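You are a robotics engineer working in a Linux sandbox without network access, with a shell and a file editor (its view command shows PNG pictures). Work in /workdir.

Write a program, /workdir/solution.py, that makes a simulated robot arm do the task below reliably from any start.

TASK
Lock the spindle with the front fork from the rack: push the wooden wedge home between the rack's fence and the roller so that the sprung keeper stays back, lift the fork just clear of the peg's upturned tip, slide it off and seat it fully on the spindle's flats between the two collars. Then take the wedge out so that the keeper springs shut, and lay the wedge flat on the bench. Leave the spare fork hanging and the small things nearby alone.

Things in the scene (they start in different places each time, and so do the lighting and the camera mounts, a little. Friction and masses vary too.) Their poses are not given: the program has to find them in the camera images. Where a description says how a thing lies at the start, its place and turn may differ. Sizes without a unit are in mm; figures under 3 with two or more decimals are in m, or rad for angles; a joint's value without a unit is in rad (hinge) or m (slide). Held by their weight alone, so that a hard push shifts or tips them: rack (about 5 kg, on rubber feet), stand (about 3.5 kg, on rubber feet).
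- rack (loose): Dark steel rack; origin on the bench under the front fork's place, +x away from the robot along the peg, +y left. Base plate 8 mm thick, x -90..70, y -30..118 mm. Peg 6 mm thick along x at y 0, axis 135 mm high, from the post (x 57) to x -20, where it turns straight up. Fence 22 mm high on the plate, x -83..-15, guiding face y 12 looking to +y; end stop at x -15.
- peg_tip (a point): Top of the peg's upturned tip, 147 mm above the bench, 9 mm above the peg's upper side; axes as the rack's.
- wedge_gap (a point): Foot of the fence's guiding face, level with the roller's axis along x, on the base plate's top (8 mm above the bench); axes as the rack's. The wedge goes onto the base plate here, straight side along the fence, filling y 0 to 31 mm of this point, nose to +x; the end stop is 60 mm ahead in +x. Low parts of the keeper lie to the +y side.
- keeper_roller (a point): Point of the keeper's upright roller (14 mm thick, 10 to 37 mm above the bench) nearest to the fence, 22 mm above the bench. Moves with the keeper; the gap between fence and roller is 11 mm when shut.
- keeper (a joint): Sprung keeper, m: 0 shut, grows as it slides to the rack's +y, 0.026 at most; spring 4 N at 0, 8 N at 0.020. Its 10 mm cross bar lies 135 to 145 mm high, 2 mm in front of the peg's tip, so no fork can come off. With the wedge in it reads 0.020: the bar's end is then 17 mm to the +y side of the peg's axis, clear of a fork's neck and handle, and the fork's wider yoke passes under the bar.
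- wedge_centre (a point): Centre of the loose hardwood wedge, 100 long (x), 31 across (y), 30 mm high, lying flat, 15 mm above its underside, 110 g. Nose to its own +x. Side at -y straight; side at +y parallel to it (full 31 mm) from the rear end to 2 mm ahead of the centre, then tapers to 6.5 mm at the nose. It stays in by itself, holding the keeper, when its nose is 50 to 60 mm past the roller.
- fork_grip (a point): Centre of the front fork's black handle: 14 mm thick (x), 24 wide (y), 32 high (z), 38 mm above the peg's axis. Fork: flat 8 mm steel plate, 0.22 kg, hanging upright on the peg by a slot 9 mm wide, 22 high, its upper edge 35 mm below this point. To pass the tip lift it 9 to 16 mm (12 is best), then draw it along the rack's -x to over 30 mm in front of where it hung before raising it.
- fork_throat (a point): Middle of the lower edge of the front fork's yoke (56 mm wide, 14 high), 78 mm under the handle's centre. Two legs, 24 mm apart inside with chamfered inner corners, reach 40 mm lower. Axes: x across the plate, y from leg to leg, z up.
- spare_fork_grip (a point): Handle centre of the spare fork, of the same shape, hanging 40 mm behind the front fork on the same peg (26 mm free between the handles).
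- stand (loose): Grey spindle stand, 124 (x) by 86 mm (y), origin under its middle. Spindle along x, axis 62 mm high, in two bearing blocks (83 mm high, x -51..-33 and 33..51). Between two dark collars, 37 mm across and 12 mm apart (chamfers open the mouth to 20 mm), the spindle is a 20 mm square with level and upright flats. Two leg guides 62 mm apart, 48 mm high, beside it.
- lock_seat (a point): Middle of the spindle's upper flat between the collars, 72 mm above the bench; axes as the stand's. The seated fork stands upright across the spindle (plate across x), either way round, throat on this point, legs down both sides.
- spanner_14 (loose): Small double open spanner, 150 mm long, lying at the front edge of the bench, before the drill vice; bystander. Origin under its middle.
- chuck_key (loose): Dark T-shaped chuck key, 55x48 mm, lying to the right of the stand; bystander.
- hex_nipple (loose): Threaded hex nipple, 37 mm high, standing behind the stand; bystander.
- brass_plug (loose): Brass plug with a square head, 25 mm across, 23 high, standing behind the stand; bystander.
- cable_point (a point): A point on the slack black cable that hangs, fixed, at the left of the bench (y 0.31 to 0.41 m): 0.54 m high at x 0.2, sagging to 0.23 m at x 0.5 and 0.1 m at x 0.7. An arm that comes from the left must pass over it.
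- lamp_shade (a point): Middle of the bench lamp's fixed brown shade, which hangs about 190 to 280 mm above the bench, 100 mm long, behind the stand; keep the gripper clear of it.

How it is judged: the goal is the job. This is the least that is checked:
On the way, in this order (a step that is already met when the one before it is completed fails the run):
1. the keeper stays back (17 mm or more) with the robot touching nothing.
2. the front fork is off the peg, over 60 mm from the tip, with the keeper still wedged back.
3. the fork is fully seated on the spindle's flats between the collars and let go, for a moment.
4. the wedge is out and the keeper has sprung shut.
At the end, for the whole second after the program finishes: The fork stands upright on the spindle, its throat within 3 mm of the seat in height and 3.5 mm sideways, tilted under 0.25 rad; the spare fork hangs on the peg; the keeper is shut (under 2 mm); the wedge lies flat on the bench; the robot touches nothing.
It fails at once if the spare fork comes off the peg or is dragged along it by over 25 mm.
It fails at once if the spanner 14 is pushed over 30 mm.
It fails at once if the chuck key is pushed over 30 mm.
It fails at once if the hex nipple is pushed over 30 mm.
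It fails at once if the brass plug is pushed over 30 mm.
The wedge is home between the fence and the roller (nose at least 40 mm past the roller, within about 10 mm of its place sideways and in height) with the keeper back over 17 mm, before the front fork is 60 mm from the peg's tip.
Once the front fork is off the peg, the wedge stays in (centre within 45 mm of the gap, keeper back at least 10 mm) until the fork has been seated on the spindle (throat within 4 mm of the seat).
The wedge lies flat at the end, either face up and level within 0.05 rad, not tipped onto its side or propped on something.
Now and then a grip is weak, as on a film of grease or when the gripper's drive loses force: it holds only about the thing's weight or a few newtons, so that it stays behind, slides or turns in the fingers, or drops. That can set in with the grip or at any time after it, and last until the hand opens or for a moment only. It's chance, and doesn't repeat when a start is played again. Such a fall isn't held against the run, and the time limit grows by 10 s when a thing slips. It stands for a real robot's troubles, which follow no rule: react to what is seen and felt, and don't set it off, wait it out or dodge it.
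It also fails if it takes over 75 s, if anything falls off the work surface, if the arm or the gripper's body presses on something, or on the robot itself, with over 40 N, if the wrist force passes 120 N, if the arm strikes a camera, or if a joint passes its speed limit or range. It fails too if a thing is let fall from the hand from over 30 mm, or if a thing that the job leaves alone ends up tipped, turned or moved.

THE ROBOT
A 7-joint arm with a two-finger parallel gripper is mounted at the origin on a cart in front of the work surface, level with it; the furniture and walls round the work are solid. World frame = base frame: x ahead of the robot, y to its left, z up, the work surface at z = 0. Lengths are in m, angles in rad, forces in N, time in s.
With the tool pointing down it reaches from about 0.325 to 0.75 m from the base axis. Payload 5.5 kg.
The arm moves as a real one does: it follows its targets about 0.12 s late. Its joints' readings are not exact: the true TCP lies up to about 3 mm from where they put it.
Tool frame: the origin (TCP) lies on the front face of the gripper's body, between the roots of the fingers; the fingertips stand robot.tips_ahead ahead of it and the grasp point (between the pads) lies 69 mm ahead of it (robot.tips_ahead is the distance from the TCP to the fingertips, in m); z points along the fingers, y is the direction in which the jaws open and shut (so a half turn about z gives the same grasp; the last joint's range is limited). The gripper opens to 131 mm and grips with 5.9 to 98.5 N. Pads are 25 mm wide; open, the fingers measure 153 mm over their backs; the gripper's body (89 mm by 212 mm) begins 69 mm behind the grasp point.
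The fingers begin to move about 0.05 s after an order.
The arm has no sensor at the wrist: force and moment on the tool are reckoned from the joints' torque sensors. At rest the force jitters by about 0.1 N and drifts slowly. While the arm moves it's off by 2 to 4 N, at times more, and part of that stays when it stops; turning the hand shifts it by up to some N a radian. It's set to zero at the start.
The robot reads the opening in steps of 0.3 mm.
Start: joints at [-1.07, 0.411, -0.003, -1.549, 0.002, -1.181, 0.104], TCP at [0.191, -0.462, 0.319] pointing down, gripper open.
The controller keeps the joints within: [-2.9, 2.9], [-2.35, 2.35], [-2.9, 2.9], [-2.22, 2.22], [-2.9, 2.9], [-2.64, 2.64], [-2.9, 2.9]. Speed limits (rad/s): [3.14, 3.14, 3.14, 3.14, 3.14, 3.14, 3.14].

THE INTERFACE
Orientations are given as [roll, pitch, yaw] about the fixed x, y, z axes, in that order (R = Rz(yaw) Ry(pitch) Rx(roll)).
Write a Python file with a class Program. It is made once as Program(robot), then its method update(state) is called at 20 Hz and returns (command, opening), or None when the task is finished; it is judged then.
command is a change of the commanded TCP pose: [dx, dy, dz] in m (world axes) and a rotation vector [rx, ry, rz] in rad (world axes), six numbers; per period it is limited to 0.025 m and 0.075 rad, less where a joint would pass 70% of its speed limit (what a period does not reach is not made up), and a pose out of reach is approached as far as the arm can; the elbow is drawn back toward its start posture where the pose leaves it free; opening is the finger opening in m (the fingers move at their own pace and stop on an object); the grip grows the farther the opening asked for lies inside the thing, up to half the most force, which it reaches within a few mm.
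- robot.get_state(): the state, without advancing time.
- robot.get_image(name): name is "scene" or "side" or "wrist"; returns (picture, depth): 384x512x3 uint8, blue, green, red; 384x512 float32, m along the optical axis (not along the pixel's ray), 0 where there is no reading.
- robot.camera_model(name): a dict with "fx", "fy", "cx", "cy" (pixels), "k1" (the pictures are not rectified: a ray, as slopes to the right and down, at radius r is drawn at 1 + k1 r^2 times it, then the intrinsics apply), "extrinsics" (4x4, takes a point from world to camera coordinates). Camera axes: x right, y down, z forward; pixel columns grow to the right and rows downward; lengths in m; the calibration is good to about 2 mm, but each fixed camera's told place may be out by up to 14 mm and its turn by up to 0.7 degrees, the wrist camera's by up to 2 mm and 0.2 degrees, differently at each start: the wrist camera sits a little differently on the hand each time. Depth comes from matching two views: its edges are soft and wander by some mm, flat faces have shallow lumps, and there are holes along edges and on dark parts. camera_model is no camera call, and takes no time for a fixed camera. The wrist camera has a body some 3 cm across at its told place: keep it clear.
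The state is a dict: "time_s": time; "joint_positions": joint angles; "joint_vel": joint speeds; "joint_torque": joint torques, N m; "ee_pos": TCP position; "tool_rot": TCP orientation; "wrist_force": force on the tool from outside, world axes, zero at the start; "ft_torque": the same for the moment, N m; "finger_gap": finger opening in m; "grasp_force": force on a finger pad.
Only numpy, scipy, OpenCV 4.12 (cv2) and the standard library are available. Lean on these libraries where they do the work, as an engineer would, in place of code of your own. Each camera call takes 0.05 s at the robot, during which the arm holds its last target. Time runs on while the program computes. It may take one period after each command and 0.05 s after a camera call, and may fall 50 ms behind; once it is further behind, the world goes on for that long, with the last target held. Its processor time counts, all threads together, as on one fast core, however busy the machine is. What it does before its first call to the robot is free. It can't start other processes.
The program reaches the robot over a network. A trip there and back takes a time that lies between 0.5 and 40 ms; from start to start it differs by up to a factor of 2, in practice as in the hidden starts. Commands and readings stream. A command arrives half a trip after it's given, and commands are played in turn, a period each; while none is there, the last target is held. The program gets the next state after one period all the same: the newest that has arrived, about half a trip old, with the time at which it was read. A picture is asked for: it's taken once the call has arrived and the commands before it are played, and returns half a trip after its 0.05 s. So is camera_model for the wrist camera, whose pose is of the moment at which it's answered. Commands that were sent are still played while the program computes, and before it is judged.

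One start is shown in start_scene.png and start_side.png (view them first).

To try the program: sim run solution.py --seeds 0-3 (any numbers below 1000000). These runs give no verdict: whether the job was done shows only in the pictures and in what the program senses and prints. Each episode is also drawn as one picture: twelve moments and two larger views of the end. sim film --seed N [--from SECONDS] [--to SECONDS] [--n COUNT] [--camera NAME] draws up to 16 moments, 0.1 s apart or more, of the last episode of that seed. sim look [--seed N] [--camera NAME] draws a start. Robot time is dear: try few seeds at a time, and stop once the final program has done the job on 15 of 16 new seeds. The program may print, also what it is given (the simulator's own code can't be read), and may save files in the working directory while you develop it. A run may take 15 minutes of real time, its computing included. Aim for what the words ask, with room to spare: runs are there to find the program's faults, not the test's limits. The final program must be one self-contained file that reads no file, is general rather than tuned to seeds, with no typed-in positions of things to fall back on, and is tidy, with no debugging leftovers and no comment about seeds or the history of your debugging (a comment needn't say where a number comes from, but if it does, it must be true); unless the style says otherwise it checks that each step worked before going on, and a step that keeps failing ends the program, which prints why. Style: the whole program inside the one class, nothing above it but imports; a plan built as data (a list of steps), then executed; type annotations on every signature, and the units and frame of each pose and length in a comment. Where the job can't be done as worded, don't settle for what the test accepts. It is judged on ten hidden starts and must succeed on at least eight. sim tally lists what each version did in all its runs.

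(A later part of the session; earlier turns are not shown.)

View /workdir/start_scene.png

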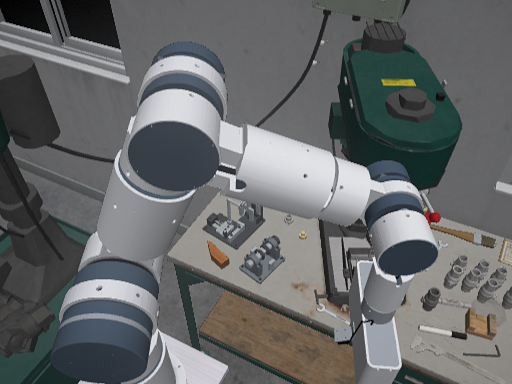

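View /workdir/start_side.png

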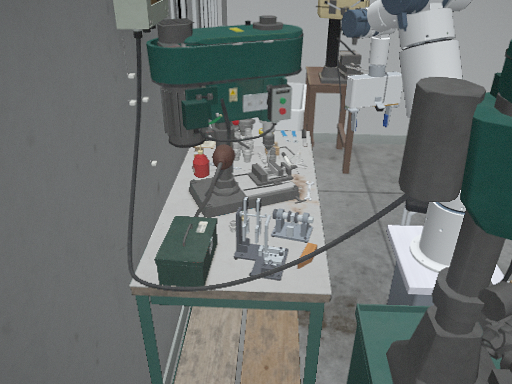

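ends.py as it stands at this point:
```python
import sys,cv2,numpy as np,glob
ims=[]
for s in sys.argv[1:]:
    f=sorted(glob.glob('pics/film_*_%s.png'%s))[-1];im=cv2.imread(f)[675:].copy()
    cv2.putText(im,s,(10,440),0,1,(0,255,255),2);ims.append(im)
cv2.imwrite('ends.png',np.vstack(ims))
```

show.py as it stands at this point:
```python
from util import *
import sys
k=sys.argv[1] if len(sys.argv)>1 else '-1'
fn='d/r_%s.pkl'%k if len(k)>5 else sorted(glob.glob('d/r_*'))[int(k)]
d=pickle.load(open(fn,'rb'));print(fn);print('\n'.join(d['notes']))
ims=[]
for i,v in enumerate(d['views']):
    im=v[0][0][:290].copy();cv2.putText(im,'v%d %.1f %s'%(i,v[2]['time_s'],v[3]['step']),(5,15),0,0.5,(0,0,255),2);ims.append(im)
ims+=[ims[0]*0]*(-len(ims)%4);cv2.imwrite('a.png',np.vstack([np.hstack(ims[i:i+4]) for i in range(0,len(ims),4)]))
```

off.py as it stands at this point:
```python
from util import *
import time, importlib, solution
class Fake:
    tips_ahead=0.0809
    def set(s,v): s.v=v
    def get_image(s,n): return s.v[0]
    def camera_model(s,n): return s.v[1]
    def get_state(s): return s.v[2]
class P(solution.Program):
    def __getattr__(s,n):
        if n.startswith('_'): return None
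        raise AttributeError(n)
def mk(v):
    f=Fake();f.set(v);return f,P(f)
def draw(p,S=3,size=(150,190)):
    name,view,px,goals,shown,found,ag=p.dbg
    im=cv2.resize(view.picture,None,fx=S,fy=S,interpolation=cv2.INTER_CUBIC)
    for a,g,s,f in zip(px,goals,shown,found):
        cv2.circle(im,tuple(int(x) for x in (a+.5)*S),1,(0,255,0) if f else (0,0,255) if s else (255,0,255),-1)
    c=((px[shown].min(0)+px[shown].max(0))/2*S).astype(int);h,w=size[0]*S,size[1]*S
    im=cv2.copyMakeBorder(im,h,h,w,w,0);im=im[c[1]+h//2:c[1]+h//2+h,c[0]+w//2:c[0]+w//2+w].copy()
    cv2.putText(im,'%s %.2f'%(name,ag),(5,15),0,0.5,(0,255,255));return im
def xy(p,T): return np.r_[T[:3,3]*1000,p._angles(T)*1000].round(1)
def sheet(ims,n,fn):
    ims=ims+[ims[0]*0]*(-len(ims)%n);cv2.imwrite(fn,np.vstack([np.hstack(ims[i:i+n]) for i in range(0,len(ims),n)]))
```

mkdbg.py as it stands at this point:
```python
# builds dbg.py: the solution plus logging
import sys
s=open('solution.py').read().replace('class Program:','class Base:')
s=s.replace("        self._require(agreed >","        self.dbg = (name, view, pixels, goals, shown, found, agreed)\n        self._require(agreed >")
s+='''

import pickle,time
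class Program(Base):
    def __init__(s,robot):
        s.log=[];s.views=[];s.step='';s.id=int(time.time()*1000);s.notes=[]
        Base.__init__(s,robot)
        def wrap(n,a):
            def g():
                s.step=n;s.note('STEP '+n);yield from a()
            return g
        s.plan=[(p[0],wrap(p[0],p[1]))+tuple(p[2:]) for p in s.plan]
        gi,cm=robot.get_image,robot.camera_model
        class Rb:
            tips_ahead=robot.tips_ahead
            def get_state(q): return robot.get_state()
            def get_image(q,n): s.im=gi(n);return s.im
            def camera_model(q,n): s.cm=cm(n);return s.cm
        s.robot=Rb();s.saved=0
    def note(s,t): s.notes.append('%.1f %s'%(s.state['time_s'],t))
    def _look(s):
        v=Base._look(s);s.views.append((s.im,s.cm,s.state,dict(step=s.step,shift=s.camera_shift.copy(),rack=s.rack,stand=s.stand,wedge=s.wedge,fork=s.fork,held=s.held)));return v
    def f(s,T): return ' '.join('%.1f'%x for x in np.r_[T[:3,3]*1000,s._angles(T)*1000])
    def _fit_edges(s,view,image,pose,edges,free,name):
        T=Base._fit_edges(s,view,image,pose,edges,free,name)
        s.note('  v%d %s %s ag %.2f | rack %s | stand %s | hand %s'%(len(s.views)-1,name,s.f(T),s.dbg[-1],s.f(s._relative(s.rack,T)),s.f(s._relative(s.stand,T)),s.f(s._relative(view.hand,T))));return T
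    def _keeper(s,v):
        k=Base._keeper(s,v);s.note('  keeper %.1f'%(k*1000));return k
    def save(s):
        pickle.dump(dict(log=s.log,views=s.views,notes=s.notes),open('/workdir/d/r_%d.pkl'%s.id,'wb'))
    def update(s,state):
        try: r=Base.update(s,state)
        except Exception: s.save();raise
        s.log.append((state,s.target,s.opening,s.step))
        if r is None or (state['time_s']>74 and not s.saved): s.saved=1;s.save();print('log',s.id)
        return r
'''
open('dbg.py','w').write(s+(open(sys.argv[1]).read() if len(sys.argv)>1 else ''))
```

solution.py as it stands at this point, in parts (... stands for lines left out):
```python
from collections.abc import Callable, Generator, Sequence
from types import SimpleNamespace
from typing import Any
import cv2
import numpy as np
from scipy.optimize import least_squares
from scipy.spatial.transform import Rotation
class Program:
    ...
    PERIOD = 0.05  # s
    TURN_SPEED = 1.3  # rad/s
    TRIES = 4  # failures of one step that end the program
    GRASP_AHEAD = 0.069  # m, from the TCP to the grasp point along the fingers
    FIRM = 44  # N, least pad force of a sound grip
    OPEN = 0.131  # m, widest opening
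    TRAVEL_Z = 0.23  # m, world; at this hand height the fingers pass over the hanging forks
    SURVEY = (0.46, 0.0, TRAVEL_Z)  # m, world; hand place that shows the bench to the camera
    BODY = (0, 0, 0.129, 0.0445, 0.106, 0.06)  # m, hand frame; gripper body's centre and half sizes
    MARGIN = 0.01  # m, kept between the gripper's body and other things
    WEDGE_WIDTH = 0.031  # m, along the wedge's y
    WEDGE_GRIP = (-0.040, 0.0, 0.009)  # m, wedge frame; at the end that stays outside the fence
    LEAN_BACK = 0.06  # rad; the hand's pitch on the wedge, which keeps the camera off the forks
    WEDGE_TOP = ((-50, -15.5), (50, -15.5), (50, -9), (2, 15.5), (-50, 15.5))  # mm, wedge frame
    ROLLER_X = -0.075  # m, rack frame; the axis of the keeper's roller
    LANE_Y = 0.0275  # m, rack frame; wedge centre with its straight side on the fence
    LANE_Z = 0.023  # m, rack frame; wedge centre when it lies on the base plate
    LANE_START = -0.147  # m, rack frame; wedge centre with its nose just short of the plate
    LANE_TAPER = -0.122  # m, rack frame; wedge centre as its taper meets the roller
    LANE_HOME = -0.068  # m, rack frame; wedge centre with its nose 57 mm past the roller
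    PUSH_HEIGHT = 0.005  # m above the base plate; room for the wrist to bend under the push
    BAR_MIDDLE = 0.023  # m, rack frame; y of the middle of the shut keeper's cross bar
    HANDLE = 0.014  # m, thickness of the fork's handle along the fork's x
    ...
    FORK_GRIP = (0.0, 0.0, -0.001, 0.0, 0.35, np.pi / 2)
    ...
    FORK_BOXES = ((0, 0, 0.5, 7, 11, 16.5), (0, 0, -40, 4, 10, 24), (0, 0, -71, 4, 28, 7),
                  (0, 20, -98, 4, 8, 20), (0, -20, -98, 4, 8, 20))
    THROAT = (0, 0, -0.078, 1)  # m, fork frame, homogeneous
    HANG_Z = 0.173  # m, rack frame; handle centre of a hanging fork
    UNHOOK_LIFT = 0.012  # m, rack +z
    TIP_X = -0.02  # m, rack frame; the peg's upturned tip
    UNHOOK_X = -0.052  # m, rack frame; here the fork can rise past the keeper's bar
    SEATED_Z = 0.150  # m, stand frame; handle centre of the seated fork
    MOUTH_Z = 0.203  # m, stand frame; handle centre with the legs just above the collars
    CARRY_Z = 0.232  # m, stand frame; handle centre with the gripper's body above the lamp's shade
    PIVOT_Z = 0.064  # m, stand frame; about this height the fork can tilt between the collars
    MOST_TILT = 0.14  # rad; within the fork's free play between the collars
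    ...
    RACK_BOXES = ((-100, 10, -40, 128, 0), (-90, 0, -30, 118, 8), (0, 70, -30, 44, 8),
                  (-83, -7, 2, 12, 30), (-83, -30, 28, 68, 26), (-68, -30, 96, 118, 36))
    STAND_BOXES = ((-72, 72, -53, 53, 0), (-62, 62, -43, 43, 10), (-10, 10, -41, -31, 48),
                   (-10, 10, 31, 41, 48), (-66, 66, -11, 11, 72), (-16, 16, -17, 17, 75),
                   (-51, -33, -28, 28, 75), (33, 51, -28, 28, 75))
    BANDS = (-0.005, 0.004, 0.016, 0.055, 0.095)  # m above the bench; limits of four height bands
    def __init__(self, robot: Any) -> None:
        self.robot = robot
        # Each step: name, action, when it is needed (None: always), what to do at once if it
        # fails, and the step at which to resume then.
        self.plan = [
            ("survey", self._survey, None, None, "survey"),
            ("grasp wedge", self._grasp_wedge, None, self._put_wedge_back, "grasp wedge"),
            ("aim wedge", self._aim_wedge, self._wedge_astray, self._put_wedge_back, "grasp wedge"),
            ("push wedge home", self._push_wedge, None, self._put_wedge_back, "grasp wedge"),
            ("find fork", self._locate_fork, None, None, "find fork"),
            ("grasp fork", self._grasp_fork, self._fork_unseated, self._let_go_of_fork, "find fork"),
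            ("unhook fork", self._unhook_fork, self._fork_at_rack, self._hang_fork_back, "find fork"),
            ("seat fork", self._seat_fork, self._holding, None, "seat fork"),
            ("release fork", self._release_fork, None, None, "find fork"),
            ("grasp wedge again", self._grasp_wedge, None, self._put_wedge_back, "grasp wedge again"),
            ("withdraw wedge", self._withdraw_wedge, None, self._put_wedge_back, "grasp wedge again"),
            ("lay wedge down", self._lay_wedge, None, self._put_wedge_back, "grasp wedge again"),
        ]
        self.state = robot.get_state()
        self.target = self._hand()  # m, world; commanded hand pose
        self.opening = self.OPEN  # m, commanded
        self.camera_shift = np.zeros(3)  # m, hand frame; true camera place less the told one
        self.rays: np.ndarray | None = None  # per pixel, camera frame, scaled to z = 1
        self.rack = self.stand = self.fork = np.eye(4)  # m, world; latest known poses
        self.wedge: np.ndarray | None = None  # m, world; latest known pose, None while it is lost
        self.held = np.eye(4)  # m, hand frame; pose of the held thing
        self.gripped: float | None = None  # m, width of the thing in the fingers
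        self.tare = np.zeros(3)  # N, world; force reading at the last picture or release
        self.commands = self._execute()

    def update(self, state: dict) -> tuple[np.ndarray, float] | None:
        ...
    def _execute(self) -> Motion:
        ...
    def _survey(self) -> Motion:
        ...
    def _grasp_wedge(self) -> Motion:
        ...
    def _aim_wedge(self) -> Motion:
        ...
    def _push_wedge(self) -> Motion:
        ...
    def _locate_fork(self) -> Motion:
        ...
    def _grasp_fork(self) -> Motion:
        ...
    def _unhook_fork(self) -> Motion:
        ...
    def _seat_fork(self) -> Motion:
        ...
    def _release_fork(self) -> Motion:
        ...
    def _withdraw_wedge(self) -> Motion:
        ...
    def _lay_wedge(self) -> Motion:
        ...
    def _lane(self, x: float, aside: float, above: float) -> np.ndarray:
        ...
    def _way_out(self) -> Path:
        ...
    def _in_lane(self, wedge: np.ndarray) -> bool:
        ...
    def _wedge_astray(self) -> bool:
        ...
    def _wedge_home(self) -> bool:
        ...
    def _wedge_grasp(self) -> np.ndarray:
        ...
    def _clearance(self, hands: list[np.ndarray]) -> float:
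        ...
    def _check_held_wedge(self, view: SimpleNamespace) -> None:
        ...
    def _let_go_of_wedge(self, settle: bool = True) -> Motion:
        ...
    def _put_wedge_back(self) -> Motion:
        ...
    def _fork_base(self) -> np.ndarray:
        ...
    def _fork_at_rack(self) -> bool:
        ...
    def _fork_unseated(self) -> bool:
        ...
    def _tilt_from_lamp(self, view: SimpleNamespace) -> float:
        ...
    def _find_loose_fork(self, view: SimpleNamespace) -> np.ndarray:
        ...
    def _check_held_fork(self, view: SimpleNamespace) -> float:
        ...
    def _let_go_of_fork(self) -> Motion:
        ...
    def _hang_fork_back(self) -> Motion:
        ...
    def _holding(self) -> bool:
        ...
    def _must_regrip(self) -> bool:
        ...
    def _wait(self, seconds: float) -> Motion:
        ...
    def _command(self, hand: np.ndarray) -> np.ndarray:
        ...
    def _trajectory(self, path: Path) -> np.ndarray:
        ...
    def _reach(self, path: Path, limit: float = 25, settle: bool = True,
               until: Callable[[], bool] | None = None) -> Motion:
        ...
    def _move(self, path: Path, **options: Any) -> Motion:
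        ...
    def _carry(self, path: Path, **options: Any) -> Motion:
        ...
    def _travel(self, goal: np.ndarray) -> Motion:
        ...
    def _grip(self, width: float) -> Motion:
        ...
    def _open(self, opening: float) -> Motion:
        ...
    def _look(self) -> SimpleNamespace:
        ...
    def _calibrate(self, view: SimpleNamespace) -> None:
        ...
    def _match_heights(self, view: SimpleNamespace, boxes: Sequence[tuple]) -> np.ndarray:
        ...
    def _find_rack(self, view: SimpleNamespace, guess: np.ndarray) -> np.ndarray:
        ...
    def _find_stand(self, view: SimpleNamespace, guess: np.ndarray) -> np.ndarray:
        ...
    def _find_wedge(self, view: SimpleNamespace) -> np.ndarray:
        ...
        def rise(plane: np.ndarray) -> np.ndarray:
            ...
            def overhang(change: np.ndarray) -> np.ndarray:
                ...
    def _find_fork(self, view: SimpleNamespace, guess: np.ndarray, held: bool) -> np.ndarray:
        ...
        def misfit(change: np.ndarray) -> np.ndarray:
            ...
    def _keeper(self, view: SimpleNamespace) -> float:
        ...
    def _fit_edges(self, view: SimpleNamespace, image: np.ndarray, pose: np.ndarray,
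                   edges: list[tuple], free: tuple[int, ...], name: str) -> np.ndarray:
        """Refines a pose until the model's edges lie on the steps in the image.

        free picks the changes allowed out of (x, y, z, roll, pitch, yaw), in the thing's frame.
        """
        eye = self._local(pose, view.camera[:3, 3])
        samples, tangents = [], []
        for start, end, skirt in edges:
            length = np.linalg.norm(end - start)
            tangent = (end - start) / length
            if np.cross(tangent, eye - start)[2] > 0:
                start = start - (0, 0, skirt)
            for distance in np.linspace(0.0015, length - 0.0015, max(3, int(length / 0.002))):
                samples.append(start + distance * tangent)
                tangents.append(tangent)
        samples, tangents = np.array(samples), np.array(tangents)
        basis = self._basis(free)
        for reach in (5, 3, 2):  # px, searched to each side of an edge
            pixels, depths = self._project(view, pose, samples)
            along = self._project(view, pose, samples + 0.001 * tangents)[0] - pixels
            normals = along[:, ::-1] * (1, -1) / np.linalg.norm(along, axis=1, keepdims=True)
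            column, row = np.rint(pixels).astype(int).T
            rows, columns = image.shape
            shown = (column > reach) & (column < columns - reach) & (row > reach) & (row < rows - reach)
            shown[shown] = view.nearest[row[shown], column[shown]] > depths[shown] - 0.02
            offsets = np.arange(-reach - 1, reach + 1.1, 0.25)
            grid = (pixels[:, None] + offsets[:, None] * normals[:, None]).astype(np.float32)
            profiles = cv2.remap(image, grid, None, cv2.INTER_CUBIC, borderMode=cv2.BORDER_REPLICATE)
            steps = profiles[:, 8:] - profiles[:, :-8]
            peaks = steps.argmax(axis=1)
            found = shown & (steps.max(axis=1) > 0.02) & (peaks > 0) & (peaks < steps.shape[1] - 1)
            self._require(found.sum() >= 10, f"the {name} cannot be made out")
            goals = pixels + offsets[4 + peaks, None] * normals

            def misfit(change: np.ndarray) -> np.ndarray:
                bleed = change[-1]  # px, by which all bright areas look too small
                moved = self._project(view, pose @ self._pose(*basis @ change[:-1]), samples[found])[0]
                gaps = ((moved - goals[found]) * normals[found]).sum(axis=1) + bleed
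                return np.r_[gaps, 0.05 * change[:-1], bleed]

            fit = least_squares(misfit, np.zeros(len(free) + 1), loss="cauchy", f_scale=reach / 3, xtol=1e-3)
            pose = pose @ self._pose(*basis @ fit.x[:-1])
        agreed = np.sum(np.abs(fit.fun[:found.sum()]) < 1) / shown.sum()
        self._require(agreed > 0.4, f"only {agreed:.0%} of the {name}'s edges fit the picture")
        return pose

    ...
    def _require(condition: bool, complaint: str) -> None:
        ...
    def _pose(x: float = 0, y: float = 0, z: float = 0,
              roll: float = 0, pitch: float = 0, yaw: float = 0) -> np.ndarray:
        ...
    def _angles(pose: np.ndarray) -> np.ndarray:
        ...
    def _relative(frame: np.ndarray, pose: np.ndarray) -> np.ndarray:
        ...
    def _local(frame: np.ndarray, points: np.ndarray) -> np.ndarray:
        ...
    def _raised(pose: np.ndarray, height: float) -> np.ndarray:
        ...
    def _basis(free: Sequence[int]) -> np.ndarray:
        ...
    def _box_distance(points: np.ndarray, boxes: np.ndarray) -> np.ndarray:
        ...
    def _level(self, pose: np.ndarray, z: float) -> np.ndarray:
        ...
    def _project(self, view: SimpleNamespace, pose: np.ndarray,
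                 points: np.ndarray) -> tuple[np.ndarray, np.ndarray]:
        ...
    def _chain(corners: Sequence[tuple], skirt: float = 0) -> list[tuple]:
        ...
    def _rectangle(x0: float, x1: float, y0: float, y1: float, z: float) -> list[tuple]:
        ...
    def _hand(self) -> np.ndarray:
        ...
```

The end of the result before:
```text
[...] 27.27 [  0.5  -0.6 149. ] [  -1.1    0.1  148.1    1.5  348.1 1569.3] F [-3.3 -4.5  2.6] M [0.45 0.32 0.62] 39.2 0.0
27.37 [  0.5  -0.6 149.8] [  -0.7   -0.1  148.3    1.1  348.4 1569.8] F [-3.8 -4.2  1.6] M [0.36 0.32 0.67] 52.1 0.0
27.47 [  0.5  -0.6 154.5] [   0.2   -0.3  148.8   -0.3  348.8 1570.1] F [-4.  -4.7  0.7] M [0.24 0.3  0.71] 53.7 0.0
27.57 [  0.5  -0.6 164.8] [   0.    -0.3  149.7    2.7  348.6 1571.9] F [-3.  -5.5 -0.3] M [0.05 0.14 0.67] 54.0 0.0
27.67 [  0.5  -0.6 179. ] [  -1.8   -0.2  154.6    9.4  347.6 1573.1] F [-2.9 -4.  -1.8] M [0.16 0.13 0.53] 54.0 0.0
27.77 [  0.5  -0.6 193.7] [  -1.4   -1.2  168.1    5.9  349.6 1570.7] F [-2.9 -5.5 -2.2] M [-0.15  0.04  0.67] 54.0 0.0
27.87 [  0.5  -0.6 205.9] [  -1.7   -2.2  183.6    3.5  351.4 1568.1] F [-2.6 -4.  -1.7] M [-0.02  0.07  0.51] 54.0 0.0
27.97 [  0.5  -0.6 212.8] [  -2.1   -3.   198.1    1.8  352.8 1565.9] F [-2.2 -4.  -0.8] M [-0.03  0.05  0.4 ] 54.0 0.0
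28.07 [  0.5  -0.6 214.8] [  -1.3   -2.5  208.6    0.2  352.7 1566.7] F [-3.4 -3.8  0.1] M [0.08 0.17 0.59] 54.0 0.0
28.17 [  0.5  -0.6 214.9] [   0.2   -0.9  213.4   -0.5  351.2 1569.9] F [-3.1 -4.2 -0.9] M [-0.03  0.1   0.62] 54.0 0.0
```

```bash
cd /workdir && sim run solution.py --seeds 308-311; python3 ends.py 308 309 310 311
```

View /workdir/ends.png

```text
seed 308: ran (39.48 s, 0.56 s of it while the program computed)
  peaks (forces smoothed over 0.04 s; joint_speed as a share of its limit): {'wrist_N': 14.38, 'joint_speed': 0.44}
  printed:
    Done after 38.2 s.
seed 309: ran (40.56 s, 0.62 s of it while the program computed)
  peaks (forces smoothed over 0.04 s; joint_speed as a share of its limit): {'wrist_N': 30.69, 'joint_speed': 0.49}
  printed:
    Done after 39.3 s.
seed 310: ran (44.29 s, 0.56 s of it while the program computed)
  peaks (forces smoothed over 0.04 s; joint_speed as a share of its limit): {'wrist_N': 20.7, 'joint_speed': 0.41}
  printed:
    8.0 s: 'aim wedge' failed: the grip has gone weak
    Done after 43.0 s.
seed 311: ran (45.58 s, 0.54 s of it while the program computed)
  peaks (forces smoothed over 0.04 s; joint_speed as a share of its limit): {'wrist_N': 19.08, 'joint_speed': 0.37}
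  printed:
    27.1 s: 'seat fork' failed: only 40% of the fork's edges fit the picture
    Done after 44.3 s.
seed 308 drawn, picture: /workdir/pics/film_64_308.png
seed 309 drawn, picture: /workdir/pics/film_64_309.png
seed 310 drawn, picture: /workdir/pics/film_64_310.png
seed 311 drawn, picture: /workdir/pics/film_64_311.png
4 run
```

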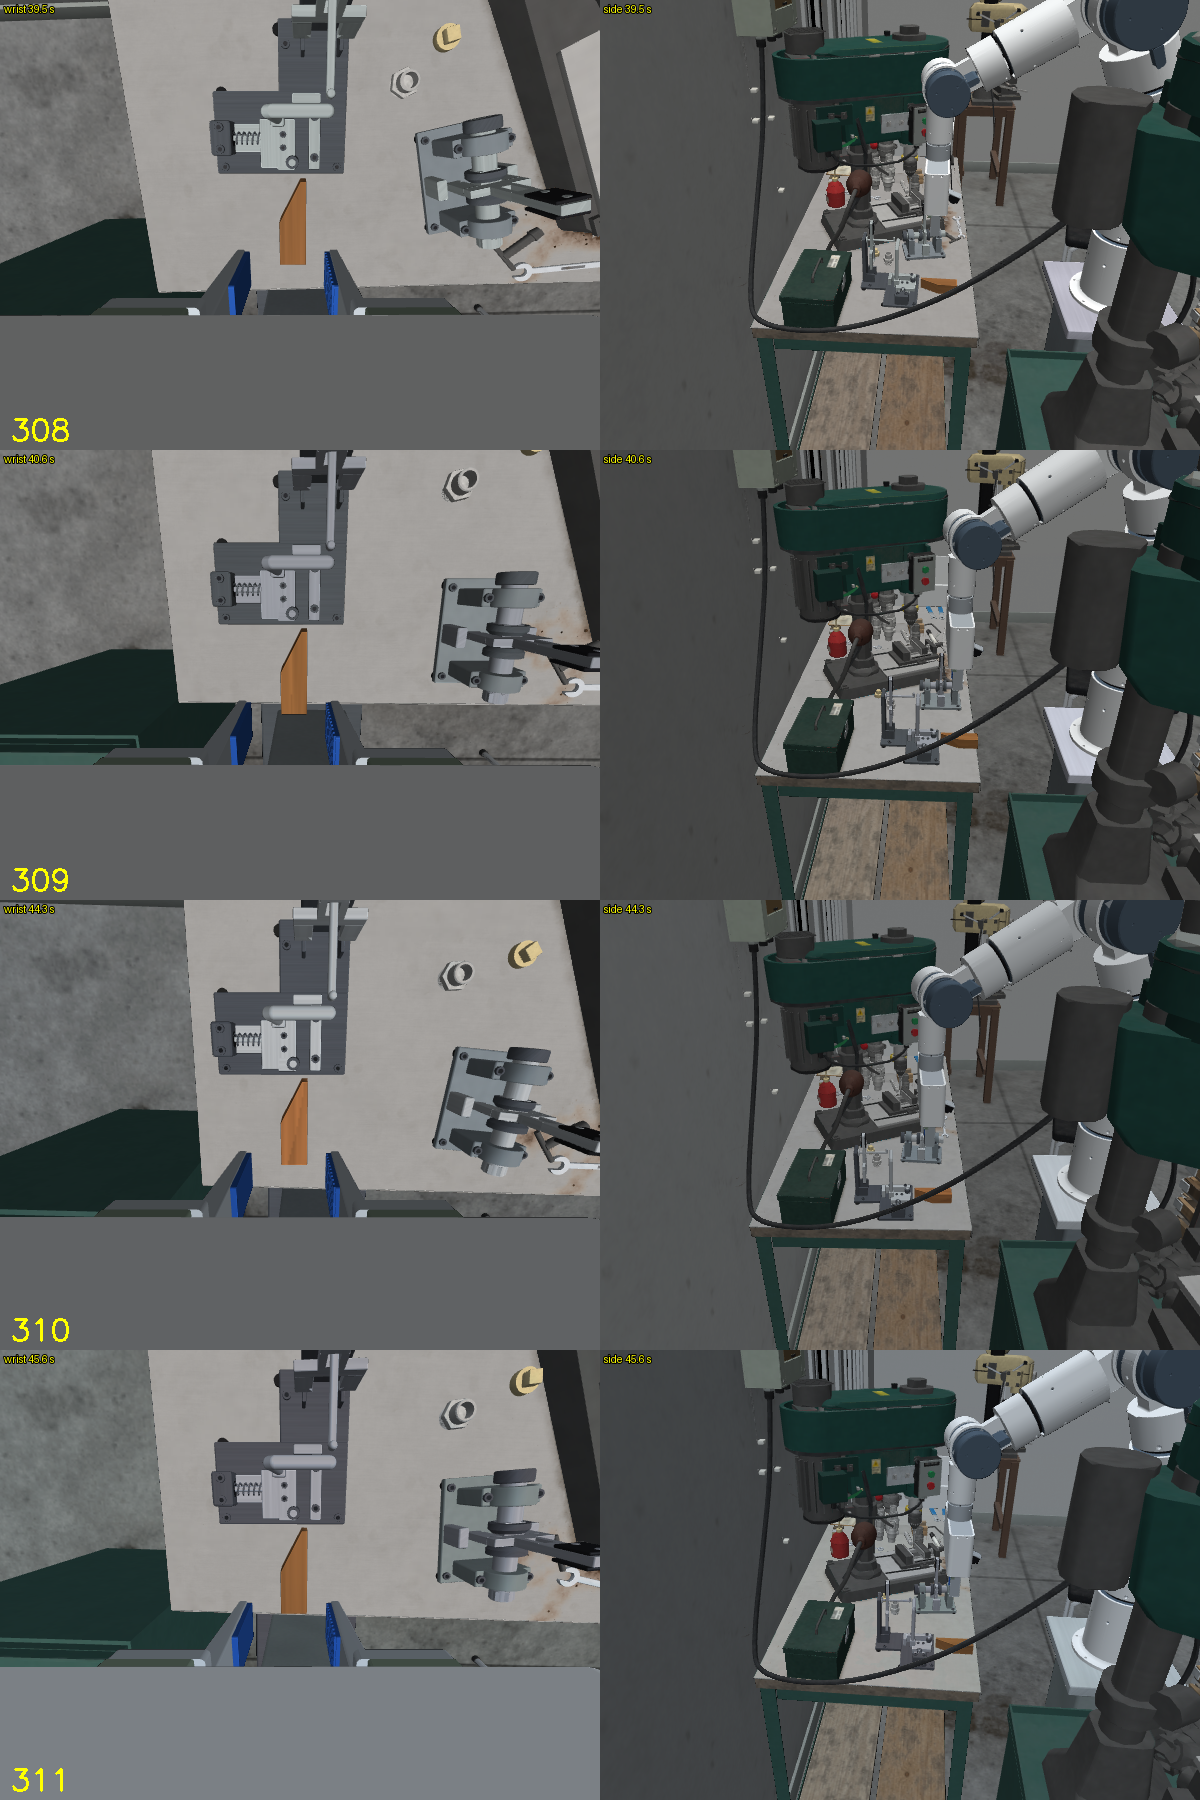

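```bash
cd /workdir && sim run dbg.py --seeds 311; python3 show.py -1 | sed -n '/find fork/,/wedge again/p' | cut -c1-220; cat > fk.py <<'EOF'
from off import *
import sys
ims=[]
for fn in sorted(glob.glob('d/r_*'))[-int(sys.argv[1]):]:
    d=pickle.load(open(fn,'rb'));V=d['views'];f,p=mk(V[0])
    src=open('solution.py').read().replace("        self._require(agreed >","        self.dbg = (name, view, pixels, goals, shown, found, agreed)\n        self._require(agreed >")
    ns={};exec(src,ns);f=Fake();f.set(V[0]);p=ns['Program'](f)
    for i,X in enumerate(V):
        if X[3]['step'] in('seat fork','unhook fork'):
            f.set(X);p.camera_shift=X[3]['shift'];v=p._look()
            try: T=p._find_fork(v,v.hand@X[3]['held'],True);r=xy(p,p._relative(v.hand,T))
            except RuntimeError as e: r=e
            print(fn[-10:],i,r,'%.2f'%p.dbg[-1],p.dbg[4].sum(),p.dbg[5].sum());ims.append(draw(p,4,(130,70)))
sheet(ims,6,'a.png')
EOF
python3 fk.py 4
```

View /workdir/a.png

```text
seed 311: ran (46.53 s, 0.73 s of it while the program computed)
  peaks (forces smoothed over 0.04 s; joint_speed as a share of its limit): {'wrist_N': 20.48, 'joint_speed': 0.37}
  printed:
    27.4 s: 'seat fork' failed: the fork has stopped short of the spindle's flat
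    Done after 45.2 s.
    log 1799224250739
seed 311 drawn, picture: /workdir/pics/film_65_311.png
1 run
14.5 STEP find fork
17.5   v5 rack 585.9 14.6 -0.3 0.0 0.0 26.1 ag 0.72 | rack 0.1 2.8 -1.1 0.0 0.0 0.7 | stand 110.3 182.0 -0.5 0.0 0.0 -70.6 | hand 82.2 -0.6 -214.8 351.6 -0.7 -1570.8
17.5   v5 fork 583.4 13.5 173.4 9.4 -12.5 25.8 ag 0.88 | rack -2.6 -1.1 173.7 9.4 -12.5 -0.2 | stand 107.7 181.1 173.2 9.4 -12.5 -70.8 | hand 21.4 2.1 -52.2 361.0 -12.4 -1575.3
17.5 STEP grasp fork
19.9 STEP unhook fork
21.0   v6 fork 583.5 14.7 186.4 1.7 -1.0 26.0 ag 0.82 | rack -2.4 0.1 186.6 1.7 -1.0 -0.0 | stand 108.0 182.2 186.1 1.7 -1.0 -70.6 | hand -0.5 -0.0 1.4 351.5 0.0 -1570.8
22.2 STEP seat fork
24.6   v7 fork 493.3 -178.5 232.9 -0.6 -0.8 95.4 ag 1.00 | rack -97.6 -190.7 233.2 -0.6 -0.8 69.4 | stand -0.5 -1.3 232.7 -0.6 -0.8 -1.2 | hand -0.7 0.0 1.3 352.0 0.0 -1570.8
24.6   v7 stand 493.2 -177.7 -0.0 0.0 0.0 107.8 ag 0.96 | rack -97.7 -189.8 0.2 0.0 0.0 81.7 | stand -0.5 -0.5 -0.3 0.0 0.0 11.1 | hand 80.5 0.2 -217.1 352.5 -3.5 -1558.9
27.4   v8 fork 494.5 -191.8 144.4 -201.0 0.6 110.2 ag 0.46 | rack -96.8 -204.0 144.7 -201.0 0.6 84.1 | stand -0.2 -14.2 144.5 -201.0 0.6 2.4 | hand -11.0 0.4 -9.8 154.7 0.0 -1570.8
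27.4 STEP seat fork
29.4   v9 fork 492.0 -165.1 241.2 194.0 0.6 109.0 ag 0.78 | rack -98.5 -177.3 241.4 194.0 0.6 83.0 | stand 0.2 12.6 241.2 194.0 0.6 1.2 | hand -0.5 0.1 1.3 348.9 0.0 -1570.8
29.4   v9 stand 493.4 -177.7 0.2 0.0 0.0 106.3 ag 0.97 | rack -97.5 -189.9 0.5 0.0 0.0 80.2 | stand 0.2 -0.1 0.3 0.0 0.0 -1.5 | hand 24.2 -0.1 -238.7 155.0 -0.2 -1573.6
32.5   v10 fork 493.6 -178.6 151.2 -0.6 0.1 107.3 ag 0.71 | rack -97.3 -190.7 151.5 -0.6 0.1 81.2 | stand 0.1 -0.9 151.0 -0.6 0.1 1.0 | hand -0.9 0.1 1.2 351.2 0.0 -1570.8
32.5 STEP release fork
33.9   v11 fork 493.0 -179.2 150.9 7.2 -3.3 106.1 ag 0.88 | rack -97.9 -191.4 151.2 7.2 -3.3 80.0 | stand -0.6 -1.5 150.7 7.2 -3.3 -0.2 | hand 20.6 0.1 -59.9 357.9 -4.3 -1573.2
33.9 STEP grasp wedge again
828342.pkl 6 [    0.1     0.1     2.1   347.1     0.  -1570.8] 0.75 52 48
828342.pkl 7 [    0.3     0.1     2.2   345.5     0.  -1570.8] 0.98 50 50
828342.pkl 8 [    0.1     0.1     2.2   346.5     0.  -1570.8] 0.83 48 43
939867.pkl 7 [   -0.2     0.1     0.3   354.8    -0.  -1570.8] 0.73 49 45
939867.pkl 9 [   -0.8     0.3     0.8   349.6     0.  -1570.8] 0.83 53 44
939867.pkl 10 [   -0.9     0.2     0.7   350.3     0.  -1570.8] 0.87 53 49
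939867.pkl 11 [   -0.5     0.2     1.1   354.6     0.  -1570.8] 0.83 54 49
129950.pkl 6 [   -0.      0.4     2.1   347.1     0.  -1570.8] 0.88 48 44
129950.pkl 7 [   -0.2     0.4     2.    348.3     0.  -1570.8] 0.94 48 48
129950.pkl 8 [   -0.3     0.2     2.    350.1    -0.  -1570.8] 0.79 48 40
250739.pkl 6 [   -0.5    -0.      1.4   351.5     0.  -1570.8] 0.82 51 44
250739.pkl 7 [   -0.7     0.      1.3   352.      0.  -1570.8] 1.00 48 48
250739.pkl 8 [  -11.      0.4    -9.8   154.7     0.  -1570.8] 0.46 61 28
250739.pkl 9 [   -0.5     0.1     1.3   348.9     0.  -1570.8] 0.78 54 43
250739.pkl 10 [   -0.9     0.1     1.2   351.2     0.  -1570.8] 0.71 51 38
```

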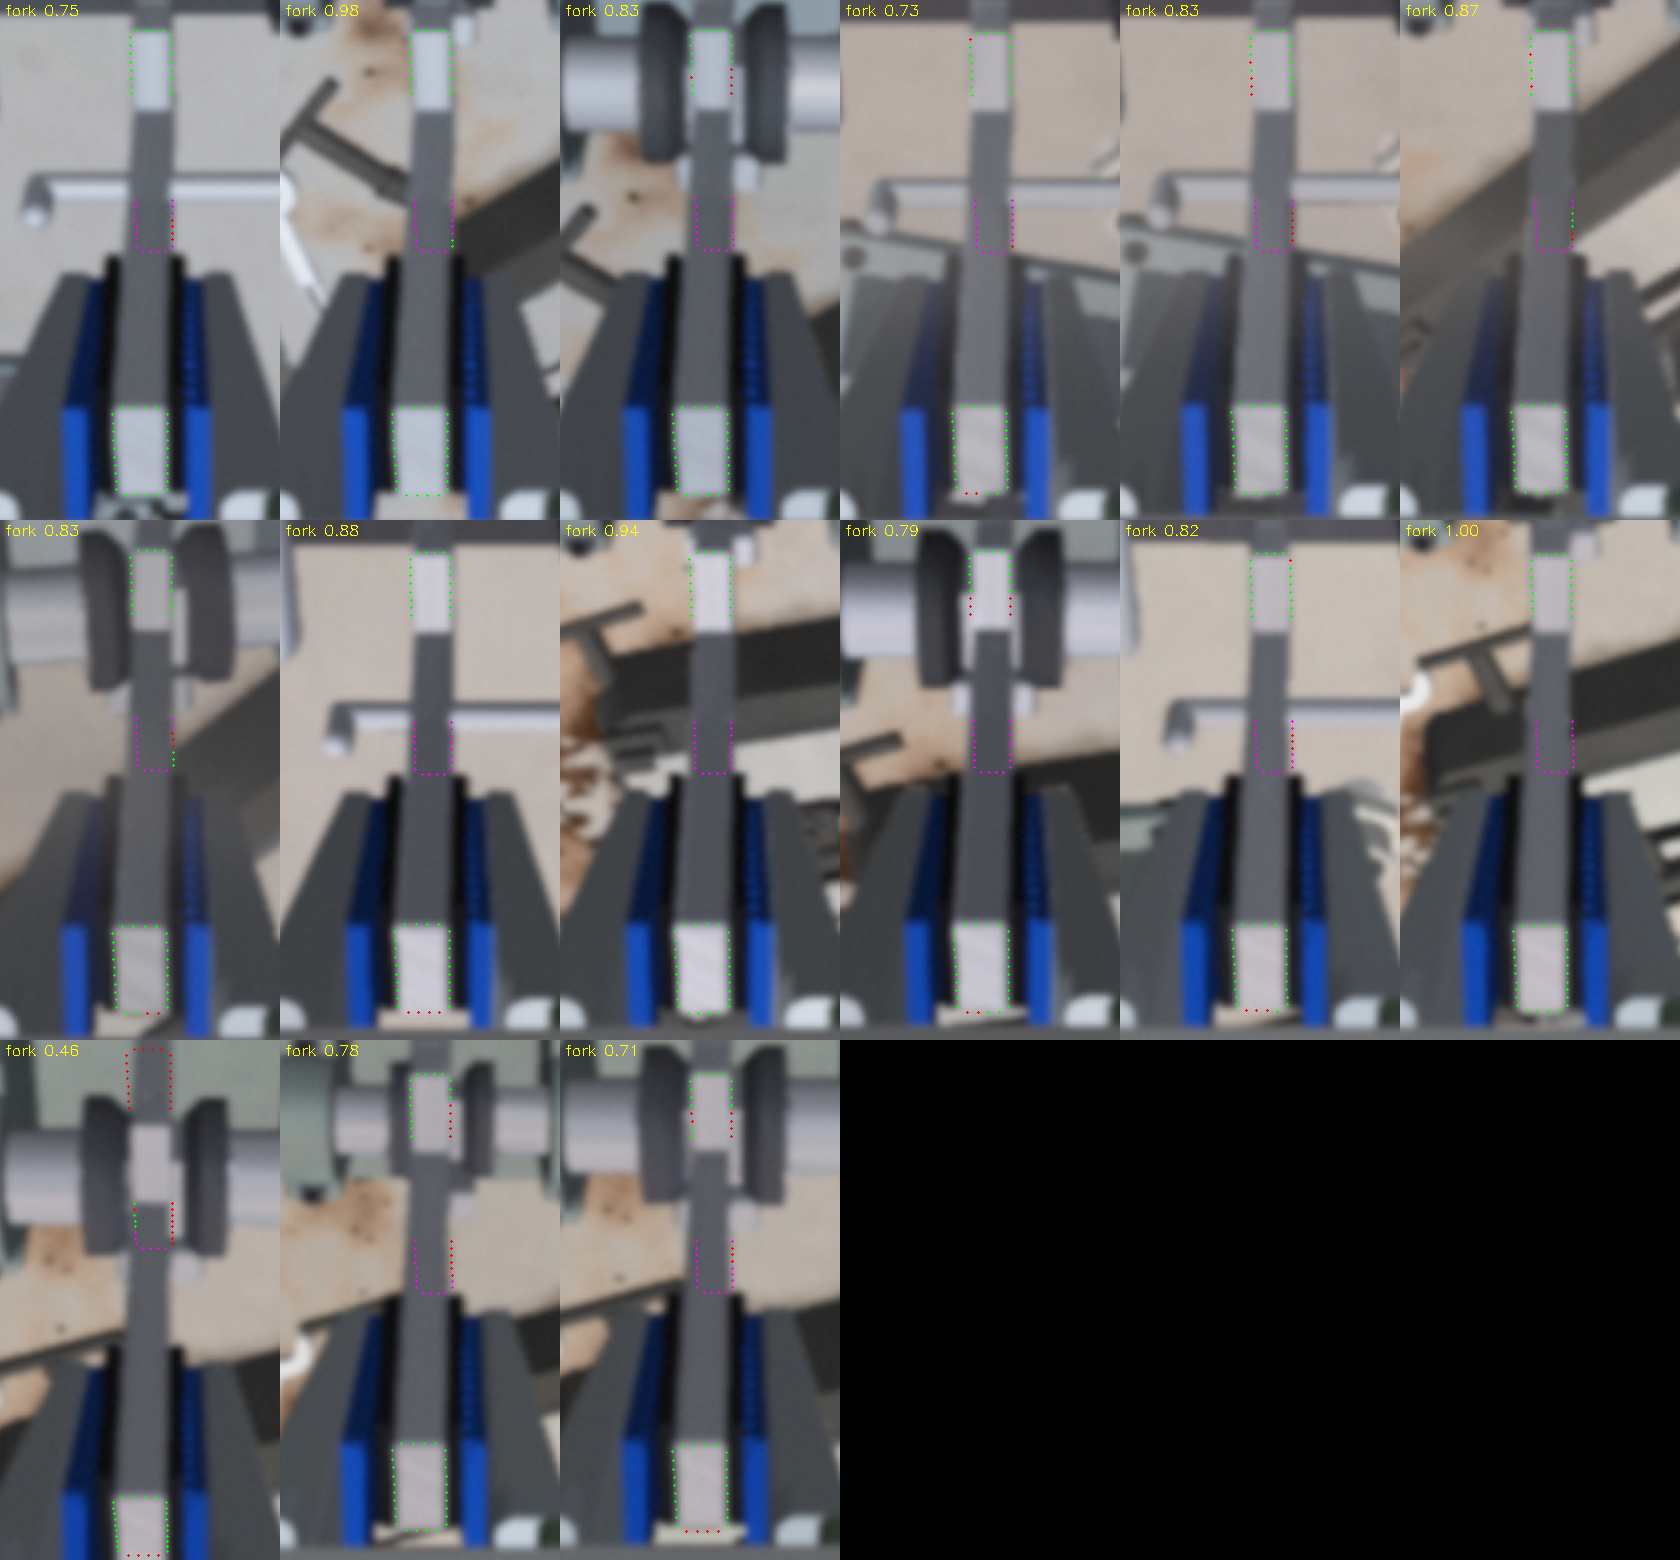

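```bash
cd /workdir && cat > fk2.py <<'EOF'
from off import *
d=pickle.load(open(sorted(glob.glob('d/r_*'))[-1],'rb'));V=d['views'];f,p=mk(V[0]);ims=[]
for i in(5,6,7,8,10,11):
    X=V[i];f.set(X);p.camera_shift=X[3]['shift'];v=p._look();held=i not in(5,11)
    guess=v.hand@V[7][3]['held'] if held else V[i+1][3]['fork']
    points=v.points[np.linalg.norm(v.points-(guess@(0,0,-.04,1))[:3],axis=2)<.1]
    x,y,z=p._local(v.hand,points).T;points=points[(held&(abs(y)<.005))|(abs(x)>.025)|(z<-.019)]
    x,y,z=p._local(guess,points).T
    near=(abs(x)<(.005 if held else .025))&(abs(y)<.025)&(z>-.015)&(z<.04);top=near&(z>np.percentile(z[near],95)-.004)
    print(i,near.sum(),top.sum(),np.percentile(z[near],[50,80,90,95,99]),np.median(y[top]),np.median(z[top]))
    c=np.full((800,300,3),255,np.uint8);S=4000
    for b in np.array(p.FORK_BOXES)/1000: cv2.rectangle(c,(int(150+(b[1]-b[4])*S),int(250-(b[2]-b[5])*S)),(int(150+(b[1]+b[4])*S),int(250-(b[2]+b[5])*S)),(0,200,0))
    for a,b,e,t in zip(x,y,z,top):
        if abs(a)<.012: cv2.circle(c,(int(150+b*S),int(250-e*S)),1,(0,0,255) if t else (0,0,0) if abs(a)<.005 else (255,150,100),-1)
    ims.append(c)
sheet(ims,6,'a.png')
EOF
python3 fk2.py
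```

View /workdir/a.png

```text
5 651 293 [0.0132 0.0173 0.0178 0.0186 0.0344] 0.0018173107094169977 0.017219872205995378
6 874 394 [0.0119 0.0171 0.0175 0.0178 0.0182] 0.003830965281496317 0.017006423948612518
7 894 402 [0.0118 0.0171 0.0176 0.0178 0.0182] 0.0034165707621923135 0.01698130118926974
8 888 398 [0.012  0.0172 0.0177 0.018  0.0183] 0.003766089732231261 0.017050779215529364
10 893 394 [0.0119 0.0172 0.0176 0.0179 0.0184] 0.003742931070427282 0.017046939374720863
11 589 253 [0.0116 0.0172 0.0179 0.0182 0.0187] 0.0024832310903036376 0.01710446104374087
```

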